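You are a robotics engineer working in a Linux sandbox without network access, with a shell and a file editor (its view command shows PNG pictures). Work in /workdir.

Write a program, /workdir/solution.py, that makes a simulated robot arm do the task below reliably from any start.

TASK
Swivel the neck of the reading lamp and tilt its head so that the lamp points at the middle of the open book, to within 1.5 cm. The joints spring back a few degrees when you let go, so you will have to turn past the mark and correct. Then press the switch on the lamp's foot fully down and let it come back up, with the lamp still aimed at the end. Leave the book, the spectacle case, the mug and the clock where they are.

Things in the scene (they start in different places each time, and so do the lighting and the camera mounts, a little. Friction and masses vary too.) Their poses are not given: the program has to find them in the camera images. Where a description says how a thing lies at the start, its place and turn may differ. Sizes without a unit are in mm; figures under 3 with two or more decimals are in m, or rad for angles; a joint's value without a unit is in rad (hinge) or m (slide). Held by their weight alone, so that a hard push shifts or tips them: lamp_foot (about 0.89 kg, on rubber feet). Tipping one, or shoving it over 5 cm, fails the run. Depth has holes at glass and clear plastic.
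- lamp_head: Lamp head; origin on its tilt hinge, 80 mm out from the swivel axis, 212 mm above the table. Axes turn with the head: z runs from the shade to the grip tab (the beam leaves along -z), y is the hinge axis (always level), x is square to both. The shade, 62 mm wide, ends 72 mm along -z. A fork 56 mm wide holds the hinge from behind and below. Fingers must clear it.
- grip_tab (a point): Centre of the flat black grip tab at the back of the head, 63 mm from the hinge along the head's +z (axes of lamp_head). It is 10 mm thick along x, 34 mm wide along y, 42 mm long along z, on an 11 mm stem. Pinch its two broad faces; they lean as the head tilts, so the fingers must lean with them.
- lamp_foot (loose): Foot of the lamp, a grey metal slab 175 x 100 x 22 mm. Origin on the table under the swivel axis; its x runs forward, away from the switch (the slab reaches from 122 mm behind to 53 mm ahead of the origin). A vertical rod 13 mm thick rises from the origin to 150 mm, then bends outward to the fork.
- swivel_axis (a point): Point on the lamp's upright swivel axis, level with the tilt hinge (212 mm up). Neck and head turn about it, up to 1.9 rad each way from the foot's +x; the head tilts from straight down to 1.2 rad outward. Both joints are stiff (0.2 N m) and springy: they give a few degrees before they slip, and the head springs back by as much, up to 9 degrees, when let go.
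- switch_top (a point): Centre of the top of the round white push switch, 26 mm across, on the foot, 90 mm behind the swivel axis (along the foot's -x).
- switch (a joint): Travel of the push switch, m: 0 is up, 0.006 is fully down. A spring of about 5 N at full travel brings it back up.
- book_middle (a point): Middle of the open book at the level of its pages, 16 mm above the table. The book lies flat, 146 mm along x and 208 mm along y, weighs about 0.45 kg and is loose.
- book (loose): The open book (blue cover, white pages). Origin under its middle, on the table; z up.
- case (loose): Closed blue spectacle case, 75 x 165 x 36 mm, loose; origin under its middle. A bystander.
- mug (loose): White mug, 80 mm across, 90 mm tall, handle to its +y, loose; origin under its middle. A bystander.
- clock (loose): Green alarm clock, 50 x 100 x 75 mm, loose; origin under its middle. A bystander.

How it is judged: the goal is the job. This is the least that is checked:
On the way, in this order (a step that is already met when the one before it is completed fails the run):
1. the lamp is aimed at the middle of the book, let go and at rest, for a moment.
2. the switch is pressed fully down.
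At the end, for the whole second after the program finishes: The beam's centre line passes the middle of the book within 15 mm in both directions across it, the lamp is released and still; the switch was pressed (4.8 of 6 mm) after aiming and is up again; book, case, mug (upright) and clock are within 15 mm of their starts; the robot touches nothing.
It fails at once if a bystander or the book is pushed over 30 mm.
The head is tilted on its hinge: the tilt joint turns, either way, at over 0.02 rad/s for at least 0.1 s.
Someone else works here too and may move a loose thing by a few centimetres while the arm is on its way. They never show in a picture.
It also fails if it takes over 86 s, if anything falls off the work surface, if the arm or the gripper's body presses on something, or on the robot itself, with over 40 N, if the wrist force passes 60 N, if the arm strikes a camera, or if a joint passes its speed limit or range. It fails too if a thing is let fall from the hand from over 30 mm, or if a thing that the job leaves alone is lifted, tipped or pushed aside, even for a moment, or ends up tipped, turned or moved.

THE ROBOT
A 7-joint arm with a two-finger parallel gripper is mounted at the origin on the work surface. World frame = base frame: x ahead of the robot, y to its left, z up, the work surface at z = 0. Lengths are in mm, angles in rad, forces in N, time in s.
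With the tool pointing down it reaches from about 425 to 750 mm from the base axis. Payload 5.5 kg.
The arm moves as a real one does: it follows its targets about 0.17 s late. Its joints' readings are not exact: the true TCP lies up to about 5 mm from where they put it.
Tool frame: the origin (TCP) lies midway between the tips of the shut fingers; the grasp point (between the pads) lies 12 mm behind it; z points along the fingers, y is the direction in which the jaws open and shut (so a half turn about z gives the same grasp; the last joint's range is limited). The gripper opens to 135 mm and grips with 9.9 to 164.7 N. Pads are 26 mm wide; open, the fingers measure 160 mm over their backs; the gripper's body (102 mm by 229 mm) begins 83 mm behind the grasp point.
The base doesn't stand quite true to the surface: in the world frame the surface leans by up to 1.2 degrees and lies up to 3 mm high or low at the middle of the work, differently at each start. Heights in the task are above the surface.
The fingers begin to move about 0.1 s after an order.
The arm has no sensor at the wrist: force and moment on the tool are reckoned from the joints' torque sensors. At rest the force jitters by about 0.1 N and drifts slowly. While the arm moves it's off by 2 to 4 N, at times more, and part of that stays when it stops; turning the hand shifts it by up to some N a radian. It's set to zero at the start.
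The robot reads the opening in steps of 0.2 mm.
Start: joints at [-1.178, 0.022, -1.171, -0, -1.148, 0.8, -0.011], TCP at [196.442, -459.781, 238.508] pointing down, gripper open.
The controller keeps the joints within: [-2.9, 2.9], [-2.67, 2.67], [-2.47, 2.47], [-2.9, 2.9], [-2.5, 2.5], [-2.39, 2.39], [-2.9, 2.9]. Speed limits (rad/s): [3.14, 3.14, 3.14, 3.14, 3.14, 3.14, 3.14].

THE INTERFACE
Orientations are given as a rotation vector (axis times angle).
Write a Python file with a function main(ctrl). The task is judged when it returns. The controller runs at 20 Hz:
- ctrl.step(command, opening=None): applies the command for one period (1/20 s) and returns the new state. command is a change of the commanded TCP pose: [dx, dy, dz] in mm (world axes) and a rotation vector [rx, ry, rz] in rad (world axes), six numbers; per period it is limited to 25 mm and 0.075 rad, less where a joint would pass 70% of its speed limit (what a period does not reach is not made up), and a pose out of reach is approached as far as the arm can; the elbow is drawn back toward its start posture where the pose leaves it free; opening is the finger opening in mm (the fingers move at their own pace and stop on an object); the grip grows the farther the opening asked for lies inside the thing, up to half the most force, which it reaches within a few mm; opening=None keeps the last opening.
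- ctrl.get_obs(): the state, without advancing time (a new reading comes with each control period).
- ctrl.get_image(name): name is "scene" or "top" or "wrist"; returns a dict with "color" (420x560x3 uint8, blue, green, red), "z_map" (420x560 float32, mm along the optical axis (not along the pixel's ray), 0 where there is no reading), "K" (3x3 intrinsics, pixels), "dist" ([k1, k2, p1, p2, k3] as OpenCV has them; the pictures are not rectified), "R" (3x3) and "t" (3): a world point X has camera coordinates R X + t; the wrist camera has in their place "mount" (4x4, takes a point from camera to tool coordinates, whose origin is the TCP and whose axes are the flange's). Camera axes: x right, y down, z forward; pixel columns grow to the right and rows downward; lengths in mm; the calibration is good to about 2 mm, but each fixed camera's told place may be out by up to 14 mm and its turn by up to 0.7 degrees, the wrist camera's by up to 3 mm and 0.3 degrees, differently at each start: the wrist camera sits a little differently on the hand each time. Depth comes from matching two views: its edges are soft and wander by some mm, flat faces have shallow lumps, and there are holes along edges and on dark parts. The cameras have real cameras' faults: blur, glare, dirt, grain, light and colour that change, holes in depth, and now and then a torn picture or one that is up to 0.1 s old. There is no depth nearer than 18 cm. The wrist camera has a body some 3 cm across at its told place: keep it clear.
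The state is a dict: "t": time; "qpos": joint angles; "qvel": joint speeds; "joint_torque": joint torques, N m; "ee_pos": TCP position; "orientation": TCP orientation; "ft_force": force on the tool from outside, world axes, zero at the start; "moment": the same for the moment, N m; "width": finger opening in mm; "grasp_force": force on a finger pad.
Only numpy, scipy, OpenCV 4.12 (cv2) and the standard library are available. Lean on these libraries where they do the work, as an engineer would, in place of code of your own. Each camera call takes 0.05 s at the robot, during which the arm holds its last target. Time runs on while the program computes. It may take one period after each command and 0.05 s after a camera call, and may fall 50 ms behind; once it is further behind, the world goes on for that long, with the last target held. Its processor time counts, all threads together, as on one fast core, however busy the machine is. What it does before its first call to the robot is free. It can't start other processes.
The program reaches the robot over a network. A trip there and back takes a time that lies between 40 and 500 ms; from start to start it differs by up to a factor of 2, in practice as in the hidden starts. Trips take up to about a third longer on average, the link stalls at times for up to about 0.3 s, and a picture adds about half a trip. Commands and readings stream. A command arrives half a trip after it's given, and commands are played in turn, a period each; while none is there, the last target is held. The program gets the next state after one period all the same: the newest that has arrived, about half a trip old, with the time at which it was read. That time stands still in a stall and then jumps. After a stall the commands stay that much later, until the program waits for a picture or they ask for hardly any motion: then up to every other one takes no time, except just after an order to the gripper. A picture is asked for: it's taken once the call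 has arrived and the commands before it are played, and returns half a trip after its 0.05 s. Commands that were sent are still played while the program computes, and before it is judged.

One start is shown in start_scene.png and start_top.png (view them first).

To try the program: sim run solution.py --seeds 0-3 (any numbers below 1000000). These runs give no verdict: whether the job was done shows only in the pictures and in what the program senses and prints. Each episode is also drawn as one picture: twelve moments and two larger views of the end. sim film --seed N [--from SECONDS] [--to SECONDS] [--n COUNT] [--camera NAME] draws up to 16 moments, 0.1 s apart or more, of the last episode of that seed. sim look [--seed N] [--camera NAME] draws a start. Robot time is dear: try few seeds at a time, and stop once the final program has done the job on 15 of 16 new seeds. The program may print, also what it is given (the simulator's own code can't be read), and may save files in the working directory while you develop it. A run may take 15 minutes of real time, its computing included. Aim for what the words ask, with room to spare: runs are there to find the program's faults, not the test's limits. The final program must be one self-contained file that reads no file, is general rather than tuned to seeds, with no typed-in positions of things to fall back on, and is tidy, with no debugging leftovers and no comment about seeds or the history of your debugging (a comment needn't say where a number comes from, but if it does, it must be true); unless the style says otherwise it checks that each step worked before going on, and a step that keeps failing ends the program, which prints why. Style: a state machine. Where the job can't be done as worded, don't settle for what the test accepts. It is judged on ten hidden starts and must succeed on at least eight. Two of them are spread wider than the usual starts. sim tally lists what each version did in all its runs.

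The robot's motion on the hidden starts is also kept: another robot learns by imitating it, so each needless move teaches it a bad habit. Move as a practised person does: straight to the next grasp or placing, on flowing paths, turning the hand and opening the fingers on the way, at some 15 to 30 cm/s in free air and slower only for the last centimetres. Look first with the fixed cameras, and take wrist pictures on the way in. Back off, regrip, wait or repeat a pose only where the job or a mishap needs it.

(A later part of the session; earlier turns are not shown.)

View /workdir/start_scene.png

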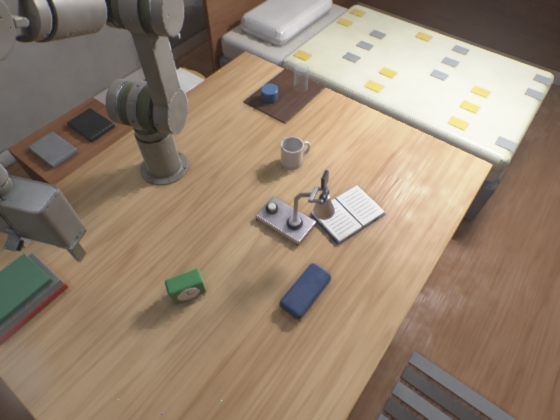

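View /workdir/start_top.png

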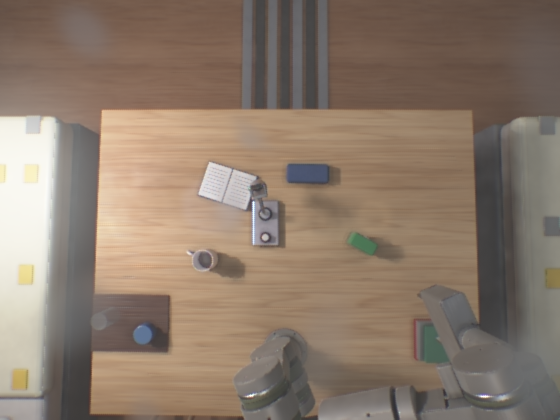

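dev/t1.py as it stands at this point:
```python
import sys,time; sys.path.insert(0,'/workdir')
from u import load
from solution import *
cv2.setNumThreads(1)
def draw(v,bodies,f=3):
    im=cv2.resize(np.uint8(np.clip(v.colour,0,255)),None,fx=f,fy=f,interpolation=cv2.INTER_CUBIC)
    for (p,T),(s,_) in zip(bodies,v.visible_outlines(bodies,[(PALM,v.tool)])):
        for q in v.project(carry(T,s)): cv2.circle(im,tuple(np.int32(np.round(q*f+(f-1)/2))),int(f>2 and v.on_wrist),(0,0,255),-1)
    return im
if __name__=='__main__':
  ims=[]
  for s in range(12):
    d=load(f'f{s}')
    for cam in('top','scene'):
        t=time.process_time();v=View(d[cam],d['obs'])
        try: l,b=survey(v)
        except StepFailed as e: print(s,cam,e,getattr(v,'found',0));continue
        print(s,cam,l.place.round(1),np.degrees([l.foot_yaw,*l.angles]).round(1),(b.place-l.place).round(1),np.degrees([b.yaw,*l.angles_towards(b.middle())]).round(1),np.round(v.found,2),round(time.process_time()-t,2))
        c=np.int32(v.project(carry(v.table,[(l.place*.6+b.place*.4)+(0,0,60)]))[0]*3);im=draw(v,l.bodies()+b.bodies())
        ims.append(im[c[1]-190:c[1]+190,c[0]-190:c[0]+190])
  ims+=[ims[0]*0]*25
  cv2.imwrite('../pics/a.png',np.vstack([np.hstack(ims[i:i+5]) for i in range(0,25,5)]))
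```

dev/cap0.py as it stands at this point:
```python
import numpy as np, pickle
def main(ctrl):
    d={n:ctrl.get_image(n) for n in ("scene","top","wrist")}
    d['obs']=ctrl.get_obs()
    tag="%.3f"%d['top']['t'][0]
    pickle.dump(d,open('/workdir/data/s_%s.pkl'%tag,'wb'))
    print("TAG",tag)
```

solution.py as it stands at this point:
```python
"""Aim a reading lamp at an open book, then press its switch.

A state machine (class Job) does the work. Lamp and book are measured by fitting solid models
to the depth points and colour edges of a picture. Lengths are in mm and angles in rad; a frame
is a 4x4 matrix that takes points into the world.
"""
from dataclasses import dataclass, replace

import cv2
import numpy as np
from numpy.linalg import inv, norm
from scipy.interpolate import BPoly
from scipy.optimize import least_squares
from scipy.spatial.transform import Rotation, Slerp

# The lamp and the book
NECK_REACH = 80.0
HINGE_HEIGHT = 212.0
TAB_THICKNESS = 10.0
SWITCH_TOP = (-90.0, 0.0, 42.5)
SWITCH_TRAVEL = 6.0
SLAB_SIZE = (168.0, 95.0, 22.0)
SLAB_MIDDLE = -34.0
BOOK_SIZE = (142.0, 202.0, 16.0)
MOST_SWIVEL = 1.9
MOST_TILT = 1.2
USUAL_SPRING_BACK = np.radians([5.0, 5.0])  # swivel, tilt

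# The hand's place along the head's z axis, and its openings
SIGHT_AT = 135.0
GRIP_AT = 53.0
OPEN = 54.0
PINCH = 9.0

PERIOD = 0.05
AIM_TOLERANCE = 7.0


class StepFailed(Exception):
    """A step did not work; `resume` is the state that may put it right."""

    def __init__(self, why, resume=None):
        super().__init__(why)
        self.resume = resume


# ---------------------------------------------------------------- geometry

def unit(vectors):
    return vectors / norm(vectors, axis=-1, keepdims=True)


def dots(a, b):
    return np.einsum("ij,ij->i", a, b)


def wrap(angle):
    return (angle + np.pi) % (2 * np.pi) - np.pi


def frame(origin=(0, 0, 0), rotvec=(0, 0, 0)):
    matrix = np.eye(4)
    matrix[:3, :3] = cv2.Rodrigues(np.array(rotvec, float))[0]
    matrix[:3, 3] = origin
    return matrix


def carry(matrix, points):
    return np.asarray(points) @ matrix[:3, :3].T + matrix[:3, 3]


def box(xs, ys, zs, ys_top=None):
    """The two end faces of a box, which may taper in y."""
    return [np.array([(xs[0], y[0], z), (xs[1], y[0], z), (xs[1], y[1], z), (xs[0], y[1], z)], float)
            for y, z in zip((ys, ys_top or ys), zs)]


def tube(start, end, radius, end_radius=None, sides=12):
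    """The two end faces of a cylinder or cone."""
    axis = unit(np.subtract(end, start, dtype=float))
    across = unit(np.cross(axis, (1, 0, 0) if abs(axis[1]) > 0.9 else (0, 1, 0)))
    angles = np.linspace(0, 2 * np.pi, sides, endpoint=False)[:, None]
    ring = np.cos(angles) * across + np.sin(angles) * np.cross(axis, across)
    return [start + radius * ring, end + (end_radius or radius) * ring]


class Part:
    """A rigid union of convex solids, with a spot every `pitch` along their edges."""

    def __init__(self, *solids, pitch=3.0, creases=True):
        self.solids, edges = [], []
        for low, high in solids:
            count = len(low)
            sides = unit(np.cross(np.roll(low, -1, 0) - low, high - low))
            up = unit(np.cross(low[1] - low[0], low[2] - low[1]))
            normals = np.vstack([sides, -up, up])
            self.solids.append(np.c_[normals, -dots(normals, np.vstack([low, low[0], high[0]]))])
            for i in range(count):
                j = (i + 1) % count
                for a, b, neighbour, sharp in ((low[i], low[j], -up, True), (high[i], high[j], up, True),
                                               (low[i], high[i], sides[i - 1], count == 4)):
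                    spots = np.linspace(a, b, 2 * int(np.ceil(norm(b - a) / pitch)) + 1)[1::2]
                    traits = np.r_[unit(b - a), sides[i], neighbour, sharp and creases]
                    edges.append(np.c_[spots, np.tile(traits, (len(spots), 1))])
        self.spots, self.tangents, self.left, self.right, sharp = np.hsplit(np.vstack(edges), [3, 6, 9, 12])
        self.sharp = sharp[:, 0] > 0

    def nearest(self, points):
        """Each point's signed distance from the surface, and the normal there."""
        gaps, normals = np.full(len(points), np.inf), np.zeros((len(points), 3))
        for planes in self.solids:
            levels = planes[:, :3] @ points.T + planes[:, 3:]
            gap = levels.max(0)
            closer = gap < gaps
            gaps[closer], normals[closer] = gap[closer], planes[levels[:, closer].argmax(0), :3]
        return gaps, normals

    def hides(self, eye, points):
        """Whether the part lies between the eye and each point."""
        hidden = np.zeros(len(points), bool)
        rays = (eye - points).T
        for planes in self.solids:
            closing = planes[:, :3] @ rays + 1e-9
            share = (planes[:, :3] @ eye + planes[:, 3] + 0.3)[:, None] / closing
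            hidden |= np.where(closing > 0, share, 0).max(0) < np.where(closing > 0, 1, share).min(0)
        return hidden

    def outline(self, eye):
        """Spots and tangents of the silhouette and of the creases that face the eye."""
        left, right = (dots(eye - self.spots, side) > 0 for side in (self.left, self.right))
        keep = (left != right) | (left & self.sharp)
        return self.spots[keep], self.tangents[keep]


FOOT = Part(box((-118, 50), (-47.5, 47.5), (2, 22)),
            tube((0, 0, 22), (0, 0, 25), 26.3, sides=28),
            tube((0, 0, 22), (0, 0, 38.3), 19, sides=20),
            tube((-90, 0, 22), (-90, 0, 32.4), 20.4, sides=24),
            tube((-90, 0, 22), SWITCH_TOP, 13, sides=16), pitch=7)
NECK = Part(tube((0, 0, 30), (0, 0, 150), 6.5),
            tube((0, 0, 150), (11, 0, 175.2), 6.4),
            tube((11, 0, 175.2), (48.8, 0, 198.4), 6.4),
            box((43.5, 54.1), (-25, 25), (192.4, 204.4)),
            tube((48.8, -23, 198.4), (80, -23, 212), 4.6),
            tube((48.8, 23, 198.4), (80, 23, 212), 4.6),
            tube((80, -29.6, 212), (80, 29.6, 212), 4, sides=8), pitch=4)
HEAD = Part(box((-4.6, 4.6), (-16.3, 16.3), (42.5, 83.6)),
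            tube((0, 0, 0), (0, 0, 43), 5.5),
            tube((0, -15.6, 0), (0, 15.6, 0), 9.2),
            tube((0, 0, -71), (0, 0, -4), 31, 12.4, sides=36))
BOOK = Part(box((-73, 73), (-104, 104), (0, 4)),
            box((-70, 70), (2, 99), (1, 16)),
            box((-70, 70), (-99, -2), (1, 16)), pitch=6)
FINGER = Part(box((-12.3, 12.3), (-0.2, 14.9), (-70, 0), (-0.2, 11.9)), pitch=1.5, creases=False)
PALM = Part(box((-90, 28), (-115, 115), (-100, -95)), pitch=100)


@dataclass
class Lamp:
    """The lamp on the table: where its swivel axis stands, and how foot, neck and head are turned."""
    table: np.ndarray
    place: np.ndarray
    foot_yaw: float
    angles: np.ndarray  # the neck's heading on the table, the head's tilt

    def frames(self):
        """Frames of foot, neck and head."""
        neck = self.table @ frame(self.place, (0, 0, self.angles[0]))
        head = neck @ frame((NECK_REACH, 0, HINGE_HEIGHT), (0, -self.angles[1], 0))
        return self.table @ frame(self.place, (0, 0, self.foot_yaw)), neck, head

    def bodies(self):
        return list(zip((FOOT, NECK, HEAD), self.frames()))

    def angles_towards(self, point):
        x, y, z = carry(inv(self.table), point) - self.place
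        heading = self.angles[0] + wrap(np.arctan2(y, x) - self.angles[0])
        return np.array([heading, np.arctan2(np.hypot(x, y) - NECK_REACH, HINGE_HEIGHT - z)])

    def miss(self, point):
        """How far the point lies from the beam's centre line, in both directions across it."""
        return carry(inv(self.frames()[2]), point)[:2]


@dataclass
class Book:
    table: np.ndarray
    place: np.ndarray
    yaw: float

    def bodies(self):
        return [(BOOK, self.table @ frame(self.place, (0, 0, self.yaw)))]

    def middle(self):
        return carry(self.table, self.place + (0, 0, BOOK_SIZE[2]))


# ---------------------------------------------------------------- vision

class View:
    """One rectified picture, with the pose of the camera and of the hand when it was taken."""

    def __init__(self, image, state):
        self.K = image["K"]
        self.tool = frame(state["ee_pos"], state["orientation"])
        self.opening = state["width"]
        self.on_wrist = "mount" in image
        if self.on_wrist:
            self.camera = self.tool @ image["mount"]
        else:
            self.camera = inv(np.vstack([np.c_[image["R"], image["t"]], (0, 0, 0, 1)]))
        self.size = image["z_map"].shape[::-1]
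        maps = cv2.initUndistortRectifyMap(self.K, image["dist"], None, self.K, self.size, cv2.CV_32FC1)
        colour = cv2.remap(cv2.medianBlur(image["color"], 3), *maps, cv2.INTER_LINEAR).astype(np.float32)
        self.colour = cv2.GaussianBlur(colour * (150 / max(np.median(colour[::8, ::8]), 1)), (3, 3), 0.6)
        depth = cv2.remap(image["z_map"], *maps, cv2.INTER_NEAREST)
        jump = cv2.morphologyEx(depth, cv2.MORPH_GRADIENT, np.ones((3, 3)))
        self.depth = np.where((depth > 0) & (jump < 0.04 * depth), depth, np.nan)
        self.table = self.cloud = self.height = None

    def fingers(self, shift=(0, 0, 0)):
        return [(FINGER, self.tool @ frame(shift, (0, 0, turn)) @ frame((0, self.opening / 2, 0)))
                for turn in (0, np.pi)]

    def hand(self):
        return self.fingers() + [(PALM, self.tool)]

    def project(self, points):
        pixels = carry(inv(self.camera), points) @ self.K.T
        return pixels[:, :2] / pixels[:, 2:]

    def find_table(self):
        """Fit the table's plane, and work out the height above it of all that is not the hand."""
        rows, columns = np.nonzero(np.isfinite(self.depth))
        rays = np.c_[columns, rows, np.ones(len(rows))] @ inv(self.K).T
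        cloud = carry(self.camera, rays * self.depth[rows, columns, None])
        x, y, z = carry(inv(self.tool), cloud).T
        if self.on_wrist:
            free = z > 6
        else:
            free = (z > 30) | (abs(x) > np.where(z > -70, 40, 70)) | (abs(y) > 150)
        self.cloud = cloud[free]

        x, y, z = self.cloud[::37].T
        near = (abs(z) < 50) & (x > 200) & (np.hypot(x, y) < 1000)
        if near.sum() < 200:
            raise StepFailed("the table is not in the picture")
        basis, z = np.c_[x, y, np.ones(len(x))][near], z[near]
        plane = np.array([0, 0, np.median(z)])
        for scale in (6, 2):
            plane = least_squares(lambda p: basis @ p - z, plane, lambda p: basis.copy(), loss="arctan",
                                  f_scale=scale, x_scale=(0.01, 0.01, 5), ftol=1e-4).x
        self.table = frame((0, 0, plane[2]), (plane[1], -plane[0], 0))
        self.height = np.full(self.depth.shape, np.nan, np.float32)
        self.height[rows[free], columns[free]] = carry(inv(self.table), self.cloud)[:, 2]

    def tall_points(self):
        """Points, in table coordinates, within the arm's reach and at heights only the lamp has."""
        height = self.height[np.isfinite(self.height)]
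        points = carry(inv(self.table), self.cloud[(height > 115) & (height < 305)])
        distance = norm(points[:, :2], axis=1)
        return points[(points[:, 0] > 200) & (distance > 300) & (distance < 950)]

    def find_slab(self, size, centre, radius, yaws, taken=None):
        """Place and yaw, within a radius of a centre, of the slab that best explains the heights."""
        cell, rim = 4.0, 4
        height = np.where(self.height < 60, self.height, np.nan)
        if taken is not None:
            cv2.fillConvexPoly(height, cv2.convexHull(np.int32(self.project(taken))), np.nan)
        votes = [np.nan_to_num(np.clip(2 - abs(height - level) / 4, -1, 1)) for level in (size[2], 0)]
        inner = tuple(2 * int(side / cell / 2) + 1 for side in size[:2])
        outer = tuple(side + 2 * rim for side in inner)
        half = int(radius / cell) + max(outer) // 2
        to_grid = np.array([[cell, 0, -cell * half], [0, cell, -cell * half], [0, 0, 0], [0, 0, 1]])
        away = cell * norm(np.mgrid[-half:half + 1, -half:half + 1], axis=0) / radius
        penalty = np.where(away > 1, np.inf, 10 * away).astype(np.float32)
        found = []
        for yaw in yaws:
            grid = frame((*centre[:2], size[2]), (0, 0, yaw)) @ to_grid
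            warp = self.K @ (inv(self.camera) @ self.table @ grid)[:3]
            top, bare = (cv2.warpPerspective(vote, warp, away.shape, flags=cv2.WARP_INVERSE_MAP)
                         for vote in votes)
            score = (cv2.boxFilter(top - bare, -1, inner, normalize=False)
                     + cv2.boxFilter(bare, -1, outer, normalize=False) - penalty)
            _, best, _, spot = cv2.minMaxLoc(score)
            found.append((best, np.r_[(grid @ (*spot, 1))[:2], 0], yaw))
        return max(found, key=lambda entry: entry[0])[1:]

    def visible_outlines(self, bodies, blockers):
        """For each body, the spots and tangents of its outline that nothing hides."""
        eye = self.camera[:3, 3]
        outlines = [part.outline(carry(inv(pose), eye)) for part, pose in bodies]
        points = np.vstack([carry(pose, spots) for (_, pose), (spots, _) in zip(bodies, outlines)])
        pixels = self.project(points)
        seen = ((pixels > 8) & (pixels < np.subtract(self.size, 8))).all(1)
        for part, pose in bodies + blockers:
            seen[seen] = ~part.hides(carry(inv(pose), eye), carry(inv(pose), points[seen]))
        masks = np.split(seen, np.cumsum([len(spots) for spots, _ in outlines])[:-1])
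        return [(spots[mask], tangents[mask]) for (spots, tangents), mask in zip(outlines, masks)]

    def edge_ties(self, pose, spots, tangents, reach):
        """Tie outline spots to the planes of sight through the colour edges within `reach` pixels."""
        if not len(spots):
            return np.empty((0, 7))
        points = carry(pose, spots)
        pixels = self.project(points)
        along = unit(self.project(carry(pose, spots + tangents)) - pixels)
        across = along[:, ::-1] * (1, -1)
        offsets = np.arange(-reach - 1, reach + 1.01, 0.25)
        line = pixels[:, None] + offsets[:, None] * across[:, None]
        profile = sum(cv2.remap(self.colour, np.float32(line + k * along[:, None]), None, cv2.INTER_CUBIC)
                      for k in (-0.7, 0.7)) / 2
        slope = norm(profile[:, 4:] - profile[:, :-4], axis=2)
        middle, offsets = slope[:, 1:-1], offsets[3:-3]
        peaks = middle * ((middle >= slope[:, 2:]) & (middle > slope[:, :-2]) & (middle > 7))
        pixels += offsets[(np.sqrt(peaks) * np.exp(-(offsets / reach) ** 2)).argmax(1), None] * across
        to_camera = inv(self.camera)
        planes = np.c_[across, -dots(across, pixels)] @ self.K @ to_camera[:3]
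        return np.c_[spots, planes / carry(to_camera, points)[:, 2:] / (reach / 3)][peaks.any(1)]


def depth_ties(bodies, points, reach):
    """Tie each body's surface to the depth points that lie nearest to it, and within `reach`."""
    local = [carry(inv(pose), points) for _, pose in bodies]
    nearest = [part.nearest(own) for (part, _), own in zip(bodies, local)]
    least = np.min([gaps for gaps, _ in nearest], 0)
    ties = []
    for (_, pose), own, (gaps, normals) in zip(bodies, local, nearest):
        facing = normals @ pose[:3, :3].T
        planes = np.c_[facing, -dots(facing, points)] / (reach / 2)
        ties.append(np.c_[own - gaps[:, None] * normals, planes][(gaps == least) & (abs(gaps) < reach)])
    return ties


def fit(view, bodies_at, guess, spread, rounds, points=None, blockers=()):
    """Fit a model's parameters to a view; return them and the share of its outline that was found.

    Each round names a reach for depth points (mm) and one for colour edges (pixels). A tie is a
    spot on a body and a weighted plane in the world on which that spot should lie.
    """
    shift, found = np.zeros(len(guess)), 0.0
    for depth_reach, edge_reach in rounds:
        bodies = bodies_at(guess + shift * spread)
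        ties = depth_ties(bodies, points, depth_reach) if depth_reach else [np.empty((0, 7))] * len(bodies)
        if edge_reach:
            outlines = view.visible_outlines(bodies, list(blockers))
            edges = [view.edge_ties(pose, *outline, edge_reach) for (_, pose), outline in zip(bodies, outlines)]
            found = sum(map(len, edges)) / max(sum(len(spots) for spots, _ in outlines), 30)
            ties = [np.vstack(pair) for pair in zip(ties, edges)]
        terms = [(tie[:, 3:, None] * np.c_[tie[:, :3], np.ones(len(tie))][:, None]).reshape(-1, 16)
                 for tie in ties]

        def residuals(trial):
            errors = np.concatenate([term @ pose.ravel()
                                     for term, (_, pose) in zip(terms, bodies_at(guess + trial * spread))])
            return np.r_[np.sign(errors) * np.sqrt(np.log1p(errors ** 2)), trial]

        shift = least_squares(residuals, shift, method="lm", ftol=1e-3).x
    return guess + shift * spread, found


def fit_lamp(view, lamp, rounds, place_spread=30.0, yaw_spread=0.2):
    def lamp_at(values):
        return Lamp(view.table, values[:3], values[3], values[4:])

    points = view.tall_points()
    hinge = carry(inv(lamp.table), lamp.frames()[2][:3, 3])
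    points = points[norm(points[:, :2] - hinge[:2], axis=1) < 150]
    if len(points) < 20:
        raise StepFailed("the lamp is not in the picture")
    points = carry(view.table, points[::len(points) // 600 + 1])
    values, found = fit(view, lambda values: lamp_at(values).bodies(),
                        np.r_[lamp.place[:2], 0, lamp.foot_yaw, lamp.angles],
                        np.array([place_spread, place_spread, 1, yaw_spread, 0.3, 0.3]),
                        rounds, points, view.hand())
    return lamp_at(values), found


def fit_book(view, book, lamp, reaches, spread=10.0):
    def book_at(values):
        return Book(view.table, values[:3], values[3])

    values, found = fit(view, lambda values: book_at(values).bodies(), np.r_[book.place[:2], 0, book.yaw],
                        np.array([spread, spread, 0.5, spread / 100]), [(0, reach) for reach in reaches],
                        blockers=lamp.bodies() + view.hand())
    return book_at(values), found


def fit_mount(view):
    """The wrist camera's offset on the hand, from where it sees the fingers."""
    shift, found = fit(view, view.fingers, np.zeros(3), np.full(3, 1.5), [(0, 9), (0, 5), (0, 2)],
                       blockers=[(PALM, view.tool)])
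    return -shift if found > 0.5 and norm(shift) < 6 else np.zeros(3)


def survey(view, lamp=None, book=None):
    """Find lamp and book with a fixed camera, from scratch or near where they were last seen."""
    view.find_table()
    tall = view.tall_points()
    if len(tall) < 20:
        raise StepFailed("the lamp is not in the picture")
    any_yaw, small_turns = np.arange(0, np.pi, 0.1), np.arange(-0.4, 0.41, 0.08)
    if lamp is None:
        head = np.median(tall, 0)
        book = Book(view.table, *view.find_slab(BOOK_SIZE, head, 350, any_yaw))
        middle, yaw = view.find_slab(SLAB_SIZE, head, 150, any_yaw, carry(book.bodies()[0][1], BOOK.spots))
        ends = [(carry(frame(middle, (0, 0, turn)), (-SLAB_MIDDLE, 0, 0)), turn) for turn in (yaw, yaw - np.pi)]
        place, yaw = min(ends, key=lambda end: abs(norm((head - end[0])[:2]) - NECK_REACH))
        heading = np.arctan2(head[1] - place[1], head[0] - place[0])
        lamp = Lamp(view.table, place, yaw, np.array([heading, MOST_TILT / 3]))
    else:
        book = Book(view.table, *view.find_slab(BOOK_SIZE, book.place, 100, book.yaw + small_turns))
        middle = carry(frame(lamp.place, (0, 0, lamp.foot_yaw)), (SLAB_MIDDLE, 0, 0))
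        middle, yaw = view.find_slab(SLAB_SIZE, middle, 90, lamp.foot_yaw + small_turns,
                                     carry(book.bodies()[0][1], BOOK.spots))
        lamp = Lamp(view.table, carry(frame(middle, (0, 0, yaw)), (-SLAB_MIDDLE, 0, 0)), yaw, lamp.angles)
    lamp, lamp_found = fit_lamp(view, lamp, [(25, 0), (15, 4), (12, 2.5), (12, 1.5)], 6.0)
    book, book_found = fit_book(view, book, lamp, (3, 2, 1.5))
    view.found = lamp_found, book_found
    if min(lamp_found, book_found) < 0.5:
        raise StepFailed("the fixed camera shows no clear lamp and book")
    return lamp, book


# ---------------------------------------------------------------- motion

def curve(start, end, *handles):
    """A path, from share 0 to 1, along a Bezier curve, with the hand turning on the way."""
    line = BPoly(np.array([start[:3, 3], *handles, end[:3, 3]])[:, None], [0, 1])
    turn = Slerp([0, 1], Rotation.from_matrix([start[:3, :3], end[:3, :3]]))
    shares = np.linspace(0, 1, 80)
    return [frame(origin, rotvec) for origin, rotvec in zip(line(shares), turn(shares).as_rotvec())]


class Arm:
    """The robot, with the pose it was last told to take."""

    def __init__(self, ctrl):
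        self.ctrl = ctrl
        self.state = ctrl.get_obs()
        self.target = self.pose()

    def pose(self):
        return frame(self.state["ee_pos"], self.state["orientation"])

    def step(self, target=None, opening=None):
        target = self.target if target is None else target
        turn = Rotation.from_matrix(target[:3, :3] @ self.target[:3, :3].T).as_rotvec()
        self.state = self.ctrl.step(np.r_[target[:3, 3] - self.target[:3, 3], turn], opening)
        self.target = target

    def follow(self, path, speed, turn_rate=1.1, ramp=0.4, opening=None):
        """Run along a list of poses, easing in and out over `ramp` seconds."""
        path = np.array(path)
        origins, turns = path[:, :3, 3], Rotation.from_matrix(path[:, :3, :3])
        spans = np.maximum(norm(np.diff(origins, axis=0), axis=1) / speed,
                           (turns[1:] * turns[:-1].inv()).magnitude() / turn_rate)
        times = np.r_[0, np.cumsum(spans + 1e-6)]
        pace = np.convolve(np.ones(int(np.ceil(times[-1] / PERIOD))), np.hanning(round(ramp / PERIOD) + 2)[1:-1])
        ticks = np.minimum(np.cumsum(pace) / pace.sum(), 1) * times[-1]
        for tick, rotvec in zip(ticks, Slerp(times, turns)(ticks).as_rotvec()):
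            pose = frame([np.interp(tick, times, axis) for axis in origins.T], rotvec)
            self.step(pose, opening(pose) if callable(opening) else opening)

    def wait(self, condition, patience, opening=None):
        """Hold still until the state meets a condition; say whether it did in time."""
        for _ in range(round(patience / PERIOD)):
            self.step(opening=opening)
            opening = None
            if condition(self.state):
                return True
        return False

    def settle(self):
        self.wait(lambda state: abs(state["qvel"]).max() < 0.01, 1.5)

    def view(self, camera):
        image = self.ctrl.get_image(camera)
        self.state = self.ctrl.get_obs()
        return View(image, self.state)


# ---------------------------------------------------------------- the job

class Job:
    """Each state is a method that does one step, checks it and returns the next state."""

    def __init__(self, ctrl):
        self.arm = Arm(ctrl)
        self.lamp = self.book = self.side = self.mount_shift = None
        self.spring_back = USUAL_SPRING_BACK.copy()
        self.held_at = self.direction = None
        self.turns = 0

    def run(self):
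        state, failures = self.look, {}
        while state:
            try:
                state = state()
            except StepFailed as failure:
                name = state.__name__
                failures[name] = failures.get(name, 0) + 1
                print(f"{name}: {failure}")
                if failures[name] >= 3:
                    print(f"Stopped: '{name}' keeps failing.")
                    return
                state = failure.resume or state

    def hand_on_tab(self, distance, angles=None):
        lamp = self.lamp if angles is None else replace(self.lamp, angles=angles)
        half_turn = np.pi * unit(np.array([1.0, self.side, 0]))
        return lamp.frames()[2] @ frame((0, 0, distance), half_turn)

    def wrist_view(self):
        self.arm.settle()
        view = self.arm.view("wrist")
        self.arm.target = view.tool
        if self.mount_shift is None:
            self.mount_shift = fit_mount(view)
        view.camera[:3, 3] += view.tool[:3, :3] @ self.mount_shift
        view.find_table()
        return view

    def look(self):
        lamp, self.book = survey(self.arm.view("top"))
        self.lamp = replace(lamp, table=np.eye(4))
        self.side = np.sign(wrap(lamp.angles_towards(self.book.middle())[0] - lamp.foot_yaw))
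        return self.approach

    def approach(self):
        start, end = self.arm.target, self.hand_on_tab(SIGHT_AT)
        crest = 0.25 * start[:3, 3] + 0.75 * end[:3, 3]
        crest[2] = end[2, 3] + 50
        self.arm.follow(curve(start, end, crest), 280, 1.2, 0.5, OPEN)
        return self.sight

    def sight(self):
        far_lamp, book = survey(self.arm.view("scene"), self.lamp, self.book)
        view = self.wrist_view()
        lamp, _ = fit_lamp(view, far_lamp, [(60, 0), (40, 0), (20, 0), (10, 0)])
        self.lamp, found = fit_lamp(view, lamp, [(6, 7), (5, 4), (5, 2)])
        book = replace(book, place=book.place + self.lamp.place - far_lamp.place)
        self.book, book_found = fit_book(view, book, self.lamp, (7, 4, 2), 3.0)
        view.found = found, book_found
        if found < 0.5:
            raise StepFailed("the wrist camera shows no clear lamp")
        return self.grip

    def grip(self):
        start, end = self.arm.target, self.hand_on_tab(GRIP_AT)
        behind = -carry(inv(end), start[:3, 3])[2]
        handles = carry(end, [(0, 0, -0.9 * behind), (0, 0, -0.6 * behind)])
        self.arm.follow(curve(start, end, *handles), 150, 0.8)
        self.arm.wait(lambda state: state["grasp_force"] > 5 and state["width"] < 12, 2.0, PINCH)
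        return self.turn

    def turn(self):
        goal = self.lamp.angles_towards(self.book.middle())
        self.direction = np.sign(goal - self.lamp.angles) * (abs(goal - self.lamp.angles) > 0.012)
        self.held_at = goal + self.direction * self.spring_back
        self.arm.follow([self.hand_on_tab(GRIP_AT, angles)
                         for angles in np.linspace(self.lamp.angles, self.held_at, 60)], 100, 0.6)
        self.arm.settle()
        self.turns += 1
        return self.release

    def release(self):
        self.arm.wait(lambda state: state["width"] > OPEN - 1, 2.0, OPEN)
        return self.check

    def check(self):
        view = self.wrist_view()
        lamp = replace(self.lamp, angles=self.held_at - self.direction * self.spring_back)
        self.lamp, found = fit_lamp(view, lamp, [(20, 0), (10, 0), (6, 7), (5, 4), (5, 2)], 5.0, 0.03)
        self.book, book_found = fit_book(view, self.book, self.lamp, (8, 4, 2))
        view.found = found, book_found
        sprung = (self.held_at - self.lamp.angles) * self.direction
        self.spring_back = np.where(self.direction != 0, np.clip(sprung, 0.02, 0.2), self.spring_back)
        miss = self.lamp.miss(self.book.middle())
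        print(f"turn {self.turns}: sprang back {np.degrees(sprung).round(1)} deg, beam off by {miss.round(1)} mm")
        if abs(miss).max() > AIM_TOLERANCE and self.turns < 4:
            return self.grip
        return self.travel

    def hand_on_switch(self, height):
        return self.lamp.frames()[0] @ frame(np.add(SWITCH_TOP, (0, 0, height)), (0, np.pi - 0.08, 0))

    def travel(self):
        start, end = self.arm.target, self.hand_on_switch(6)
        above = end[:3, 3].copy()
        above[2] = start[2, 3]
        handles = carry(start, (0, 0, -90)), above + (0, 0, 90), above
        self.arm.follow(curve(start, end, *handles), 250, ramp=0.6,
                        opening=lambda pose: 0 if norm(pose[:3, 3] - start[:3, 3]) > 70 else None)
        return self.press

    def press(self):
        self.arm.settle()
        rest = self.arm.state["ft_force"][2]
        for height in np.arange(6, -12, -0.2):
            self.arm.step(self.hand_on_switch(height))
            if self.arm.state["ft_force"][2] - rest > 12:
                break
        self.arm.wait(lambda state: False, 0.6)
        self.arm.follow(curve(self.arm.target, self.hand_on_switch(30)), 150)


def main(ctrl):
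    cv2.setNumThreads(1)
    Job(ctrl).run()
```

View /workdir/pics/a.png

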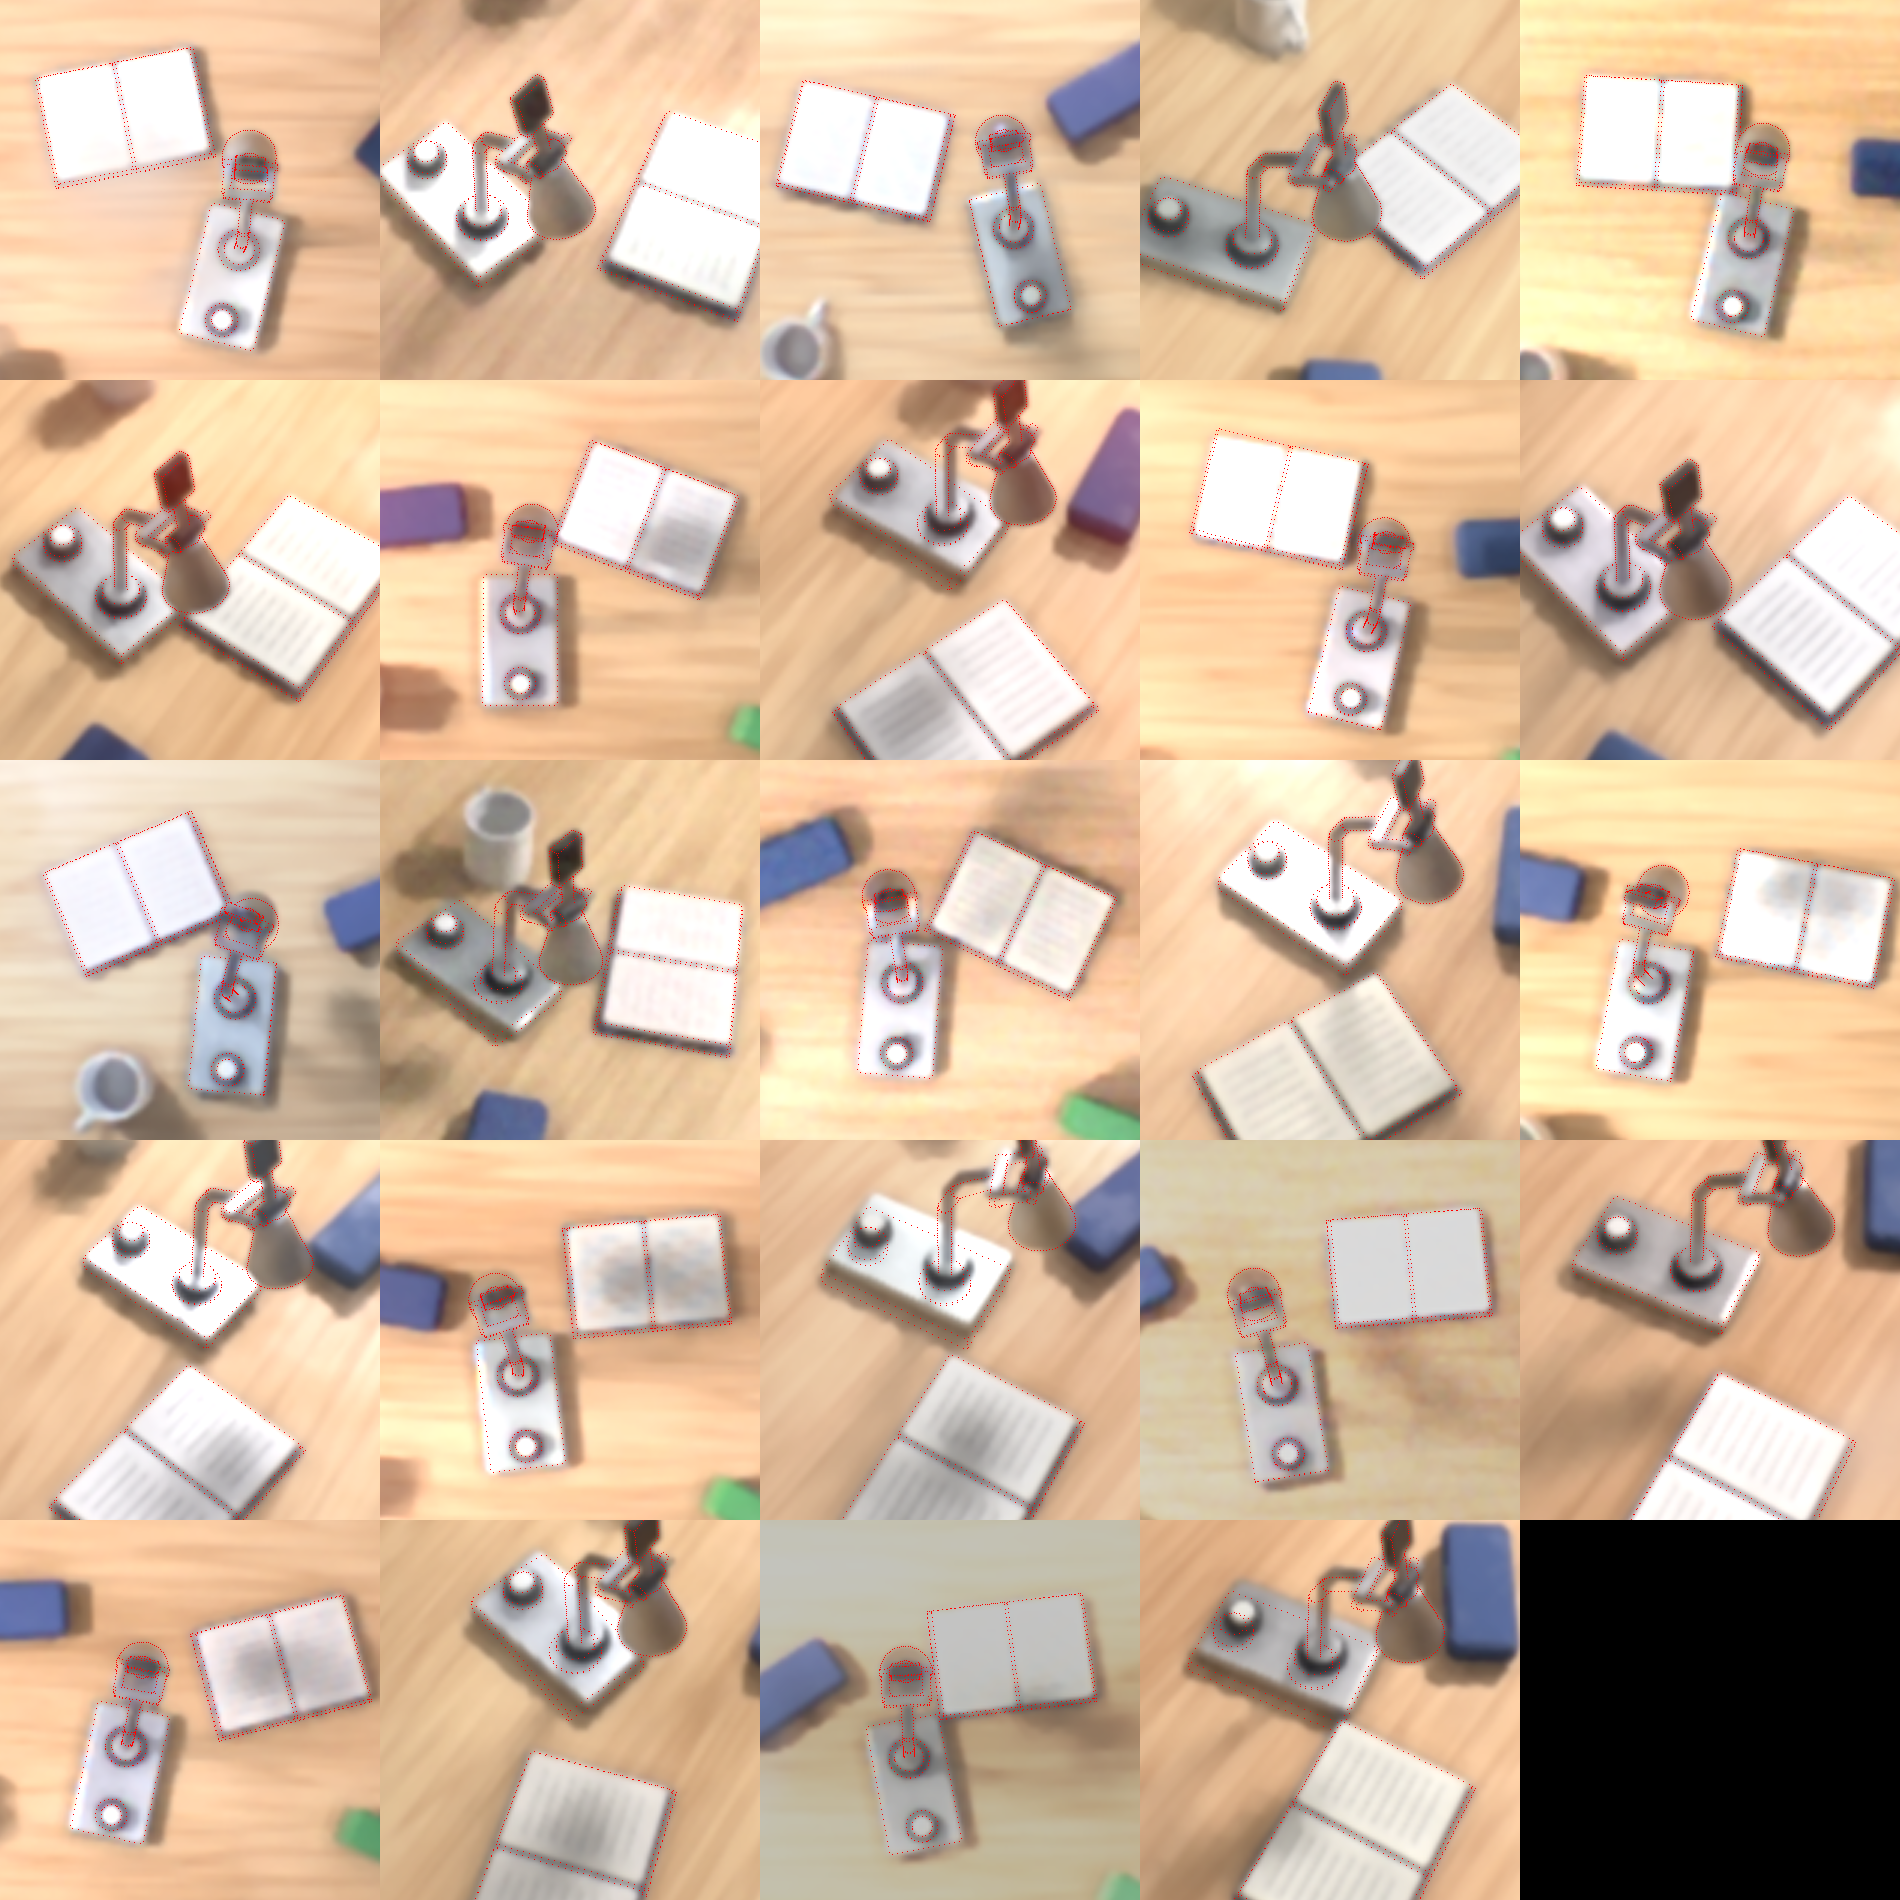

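```bash
cd /workdir; python3 - <<'E'
s=open('solution.py').read()
s=s.replace("""    lamp, lamp_found = fit_lamp(view, lamp, [(25, 0), (15, 4), (12, 2.5), (12, 1.5)], 6.0)""","""    lamp, _ = fit_lamp(view, lamp, [(30, 0), (30, 0)], 0.1)
    lamp, lamp_found = fit_lamp(view, lamp, [(30, 3), (30, 2.5), (30, 2), (30, 1.5)], 4.0)""")
open('solution.py','w').write(s)
E
cd dev; export OMP_NUM_THREADS=1 OPENBLAS_NUM_THREADS=1; python3 t1.py
cat > rec_tail.py <<'E'

_main = main
def main(ctrl):
    import pickle
    log = {'steps': [], 'ims': [], 'marks': []}
    class Rec:
        def step(s, c, o=None):
            st = ctrl.step(c, o); log['steps'].append((np.array(c), o, st)); return st
        def get_obs(s): return ctrl.get_obs()
        def get_image(s, n):
            im = ctrl.get_image(n); log['ims'].append((n, log['marks'][-1][0], im, ctrl.get_obs())); return im
    def traced(f):
        def g(self):
            log['marks'].append((f.__name__, len(log['steps']), ctrl.get_obs()['t'], self.lamp and dict(vars(self.lamp)), self.book and dict(vars(self.book)), self.arm.target))
            return f(self)
        g.__name__ = f.__name__
        return g
    for n in 'look approach sight grip turn release check travel press withdraw verify back_off rise'.split():
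        if hasattr(Job, n): setattr(Job, n, traced(getattr(Job, n)))
    try: _main(Rec())
    finally:
        tag = "%.3f" % log['ims'][0][2]['t'][0]
        print(' '.join('%s@%.1f' % (m[0], m[2]) for m in log['marks']))
        q = np.array([s[2]['qpos'] for s in log['steps']])
        if len(q): print('qmax', abs(q).max(0).round(2))
        print('TAG', tag)
        pickle.dump(log, open('/workdir/data/s_%s.pkl' % tag, 'wb'))
E
cat > go.sh <<'E'
#!/bin/bash
cd /workdir; cat ${2:-solution.py} dev/rec_tail.py > dev/rec.py; sim run dev/rec.py --seeds $1 | tee dev/o.txt | grep -v "TAG\|printed:"
python3 - <<'P'
import re,os
for a,b in re.findall(r'seed (\d+):.*?TAG (\S+)',open('dev/o.txt').read(),re.S): os.rename(f'data/s_{b}.pkl',f'data/r{a}.pkl')
P
E
chmod +x go.sh; time ./go.sh 0
```

```text
0 top [516.8 -24.1   0.3] [-14.7  -5.6  15.8] [174.4 143.3  -0.8] [10.8 39.4 36.5] [0.98 0.99] 0.18
0 scene [504.7 -27.1  -0.7] [-14.7  -6.4  15.3] [174.  142.7   0.8] [11.2 39.4 36.6] [0.92 0.99] 0.18
1 top [548.4  11.4  -0.3] [12.3  9.  10.8] [110.6 192.6  -0. ] [165.7  60.1  35.9] [0.97 0.99] 0.14
1 scene [562.8  -7.5  -0.6] [13.2  8.7  9.6] [110.6 191.7   0.4] [165.8  60.   35.8] [0.96 1.  ] 0.15
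2 top [539.7  28.7   0.2] [-12.7  -8.4  13. ] [135.2 118.   -0.6] [177.5  41.1  26.8] [0.92 1.  ] 0.14
2 scene [521.8  40.6   0.2] [-11.7  -9.   13.2] [140.5 116.4  -0.2] [-2.8 39.6 27.6] [0.94 0.99] 0.14
3 top [519.2  28.6   0.8] [ 1.2 -8.1  8.9] [ 127.8 -160.2   -0.9] [160.3 -51.4  32.4] [0.99 1.  ] 0.11
3 scene [517.6  38.9  -0.8] [ 2.4 -7.2  9.4] [ 132.7 -164.2    0.7] [160.6 -51.1  33.9] [0.93 0.99] 0.13
4 top [555.6 -64.8  -0.6] [-13.9  -7.8  11.7] [180.  115.    0.3] [166.5  32.6  34.3] [0.95 0.96] 0.12
4 scene [555.1 -65.   -2. ] [-12.   -8.9   9. ] [177.7 115.    2. ] [170.9  32.9  34.2] [0.93 1.  ] 0.17
5 top [498.9 126.6  -0.3] [ -6.4 -20.    2.6] [141.  123.6  -0. ] [22.3 41.2 28.7] [0.93 0.99] 0.12
5 scene [494.  120.4  -0.2] [ -6.4 -16.    8.9] [136.9 128.1   0.4] [22.7 43.1 28.8] [0.92 1.  ] 0.14
6 top [531.8  -0.4   0.1] [-3.6 10.5 11.4] [  92.1 -152.2   -0.4] [155.2 -58.8  26.5] [0.99 0.99] 0.12
6 scene [538.6   7.   -0.4] [-3.1  9.2 12.2] [  96.3 -156.     0.1] [155.5 -58.3  27.8] [0.94 0.98] 0.12
7 top [546.2 137.4   0.8] [ -7.9 -13.4  14.3] [  94.4 -197.    -1.3] [170.5 -64.4  35.1] [0.96 1.  ] 0.15
7 scene [541.  144.5  -2.4] [ -8.5 -13.3  15. ] [  92.2 -199.1    2. ] [169.9 -65.1  35.7] [0.91 1.  ] 0.14
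8 top [514.4  16.1   0.6] [ 7.7 17.5  8.5] [ 135.4 -166.6   -0.7] [  6.7 -50.9  34.4] [0.93 1.  ] 0.14
8 scene [530.4  13.2  -0.9] [ 7.9 17.6  9.1] [ 139.8 -165.5    0.5] [  6.7 -49.8  35. ] [0.92 1.  ] 0.14
9 top [576.8  54.8   1.7] [ 7.4 12.8 15.7] [ 154.9 -178.7   -1.9] [  2.8 -49.1  38.3] [0.95 0.92] 0.23
9 scene [556.3  56.6   0.6] [ 8.3 14.3 15.5] [ 157.2 -175.8   -0.8] [  4.3 -48.2  38.4] [0.95 1.  ] 0.14
10 top [519.1  -0.6   0. ] [-11.1  -9.5   6.4] [ 110.  -201.9    0.2] [ 15.9 -61.4  37.4] [0.96 1.  ] 0.11
10 scene [528.8   6.4  -0.3] [-10.5  -9.8   5.8] [ 116.6 -202.6   -0.4] [ 15.8 -60.1  38.1] [0.92 0.99] 0.13
11 top [527.   18.3   0.5] [10.1  1.8  9.7] [ 137.  -136.    -0.9] [  6.3 -44.8  29.9] [0.89 0.91] 0.19
11 scene [530.4   9.9   0.1] [10.9  2.7 10.4] [ 139.6 -136.4   -0.2] [  7.  -44.3  30.4] [0.93 1.  ] 0.13
seed 0: ran (20.32 s, 0.31 s of it while the program computed)
  peaks (forces smoothed over 0.04 s; joint_speed as a share of its limit): {'wrist_N': 28.7, 'joint_speed': 0.32}
    turn 1: sprang back [7.8 5. ] deg, beam off by [-0.2 11.1] mm
    turn 2: sprang back [ 6.7 -0. ] deg, beam off by [ 0.2 -1.9] mm
    look@0.0 approach@0.2 sight@2.8 grip@3.6 turn@5.0 release@7.6 check@8.2 grip@8.6 turn@9.7 release@10.9 check@11.4 travel@11.8 press@13.8
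    qmax [1.18 0.41 1.86 0.75 1.27 0.84 1.62]
seed 0 drawn, picture: /workdir/pics/film_14_0.png
1 run

real	0m20.247s
user	0m0.051s
sys	0m0.015s
```

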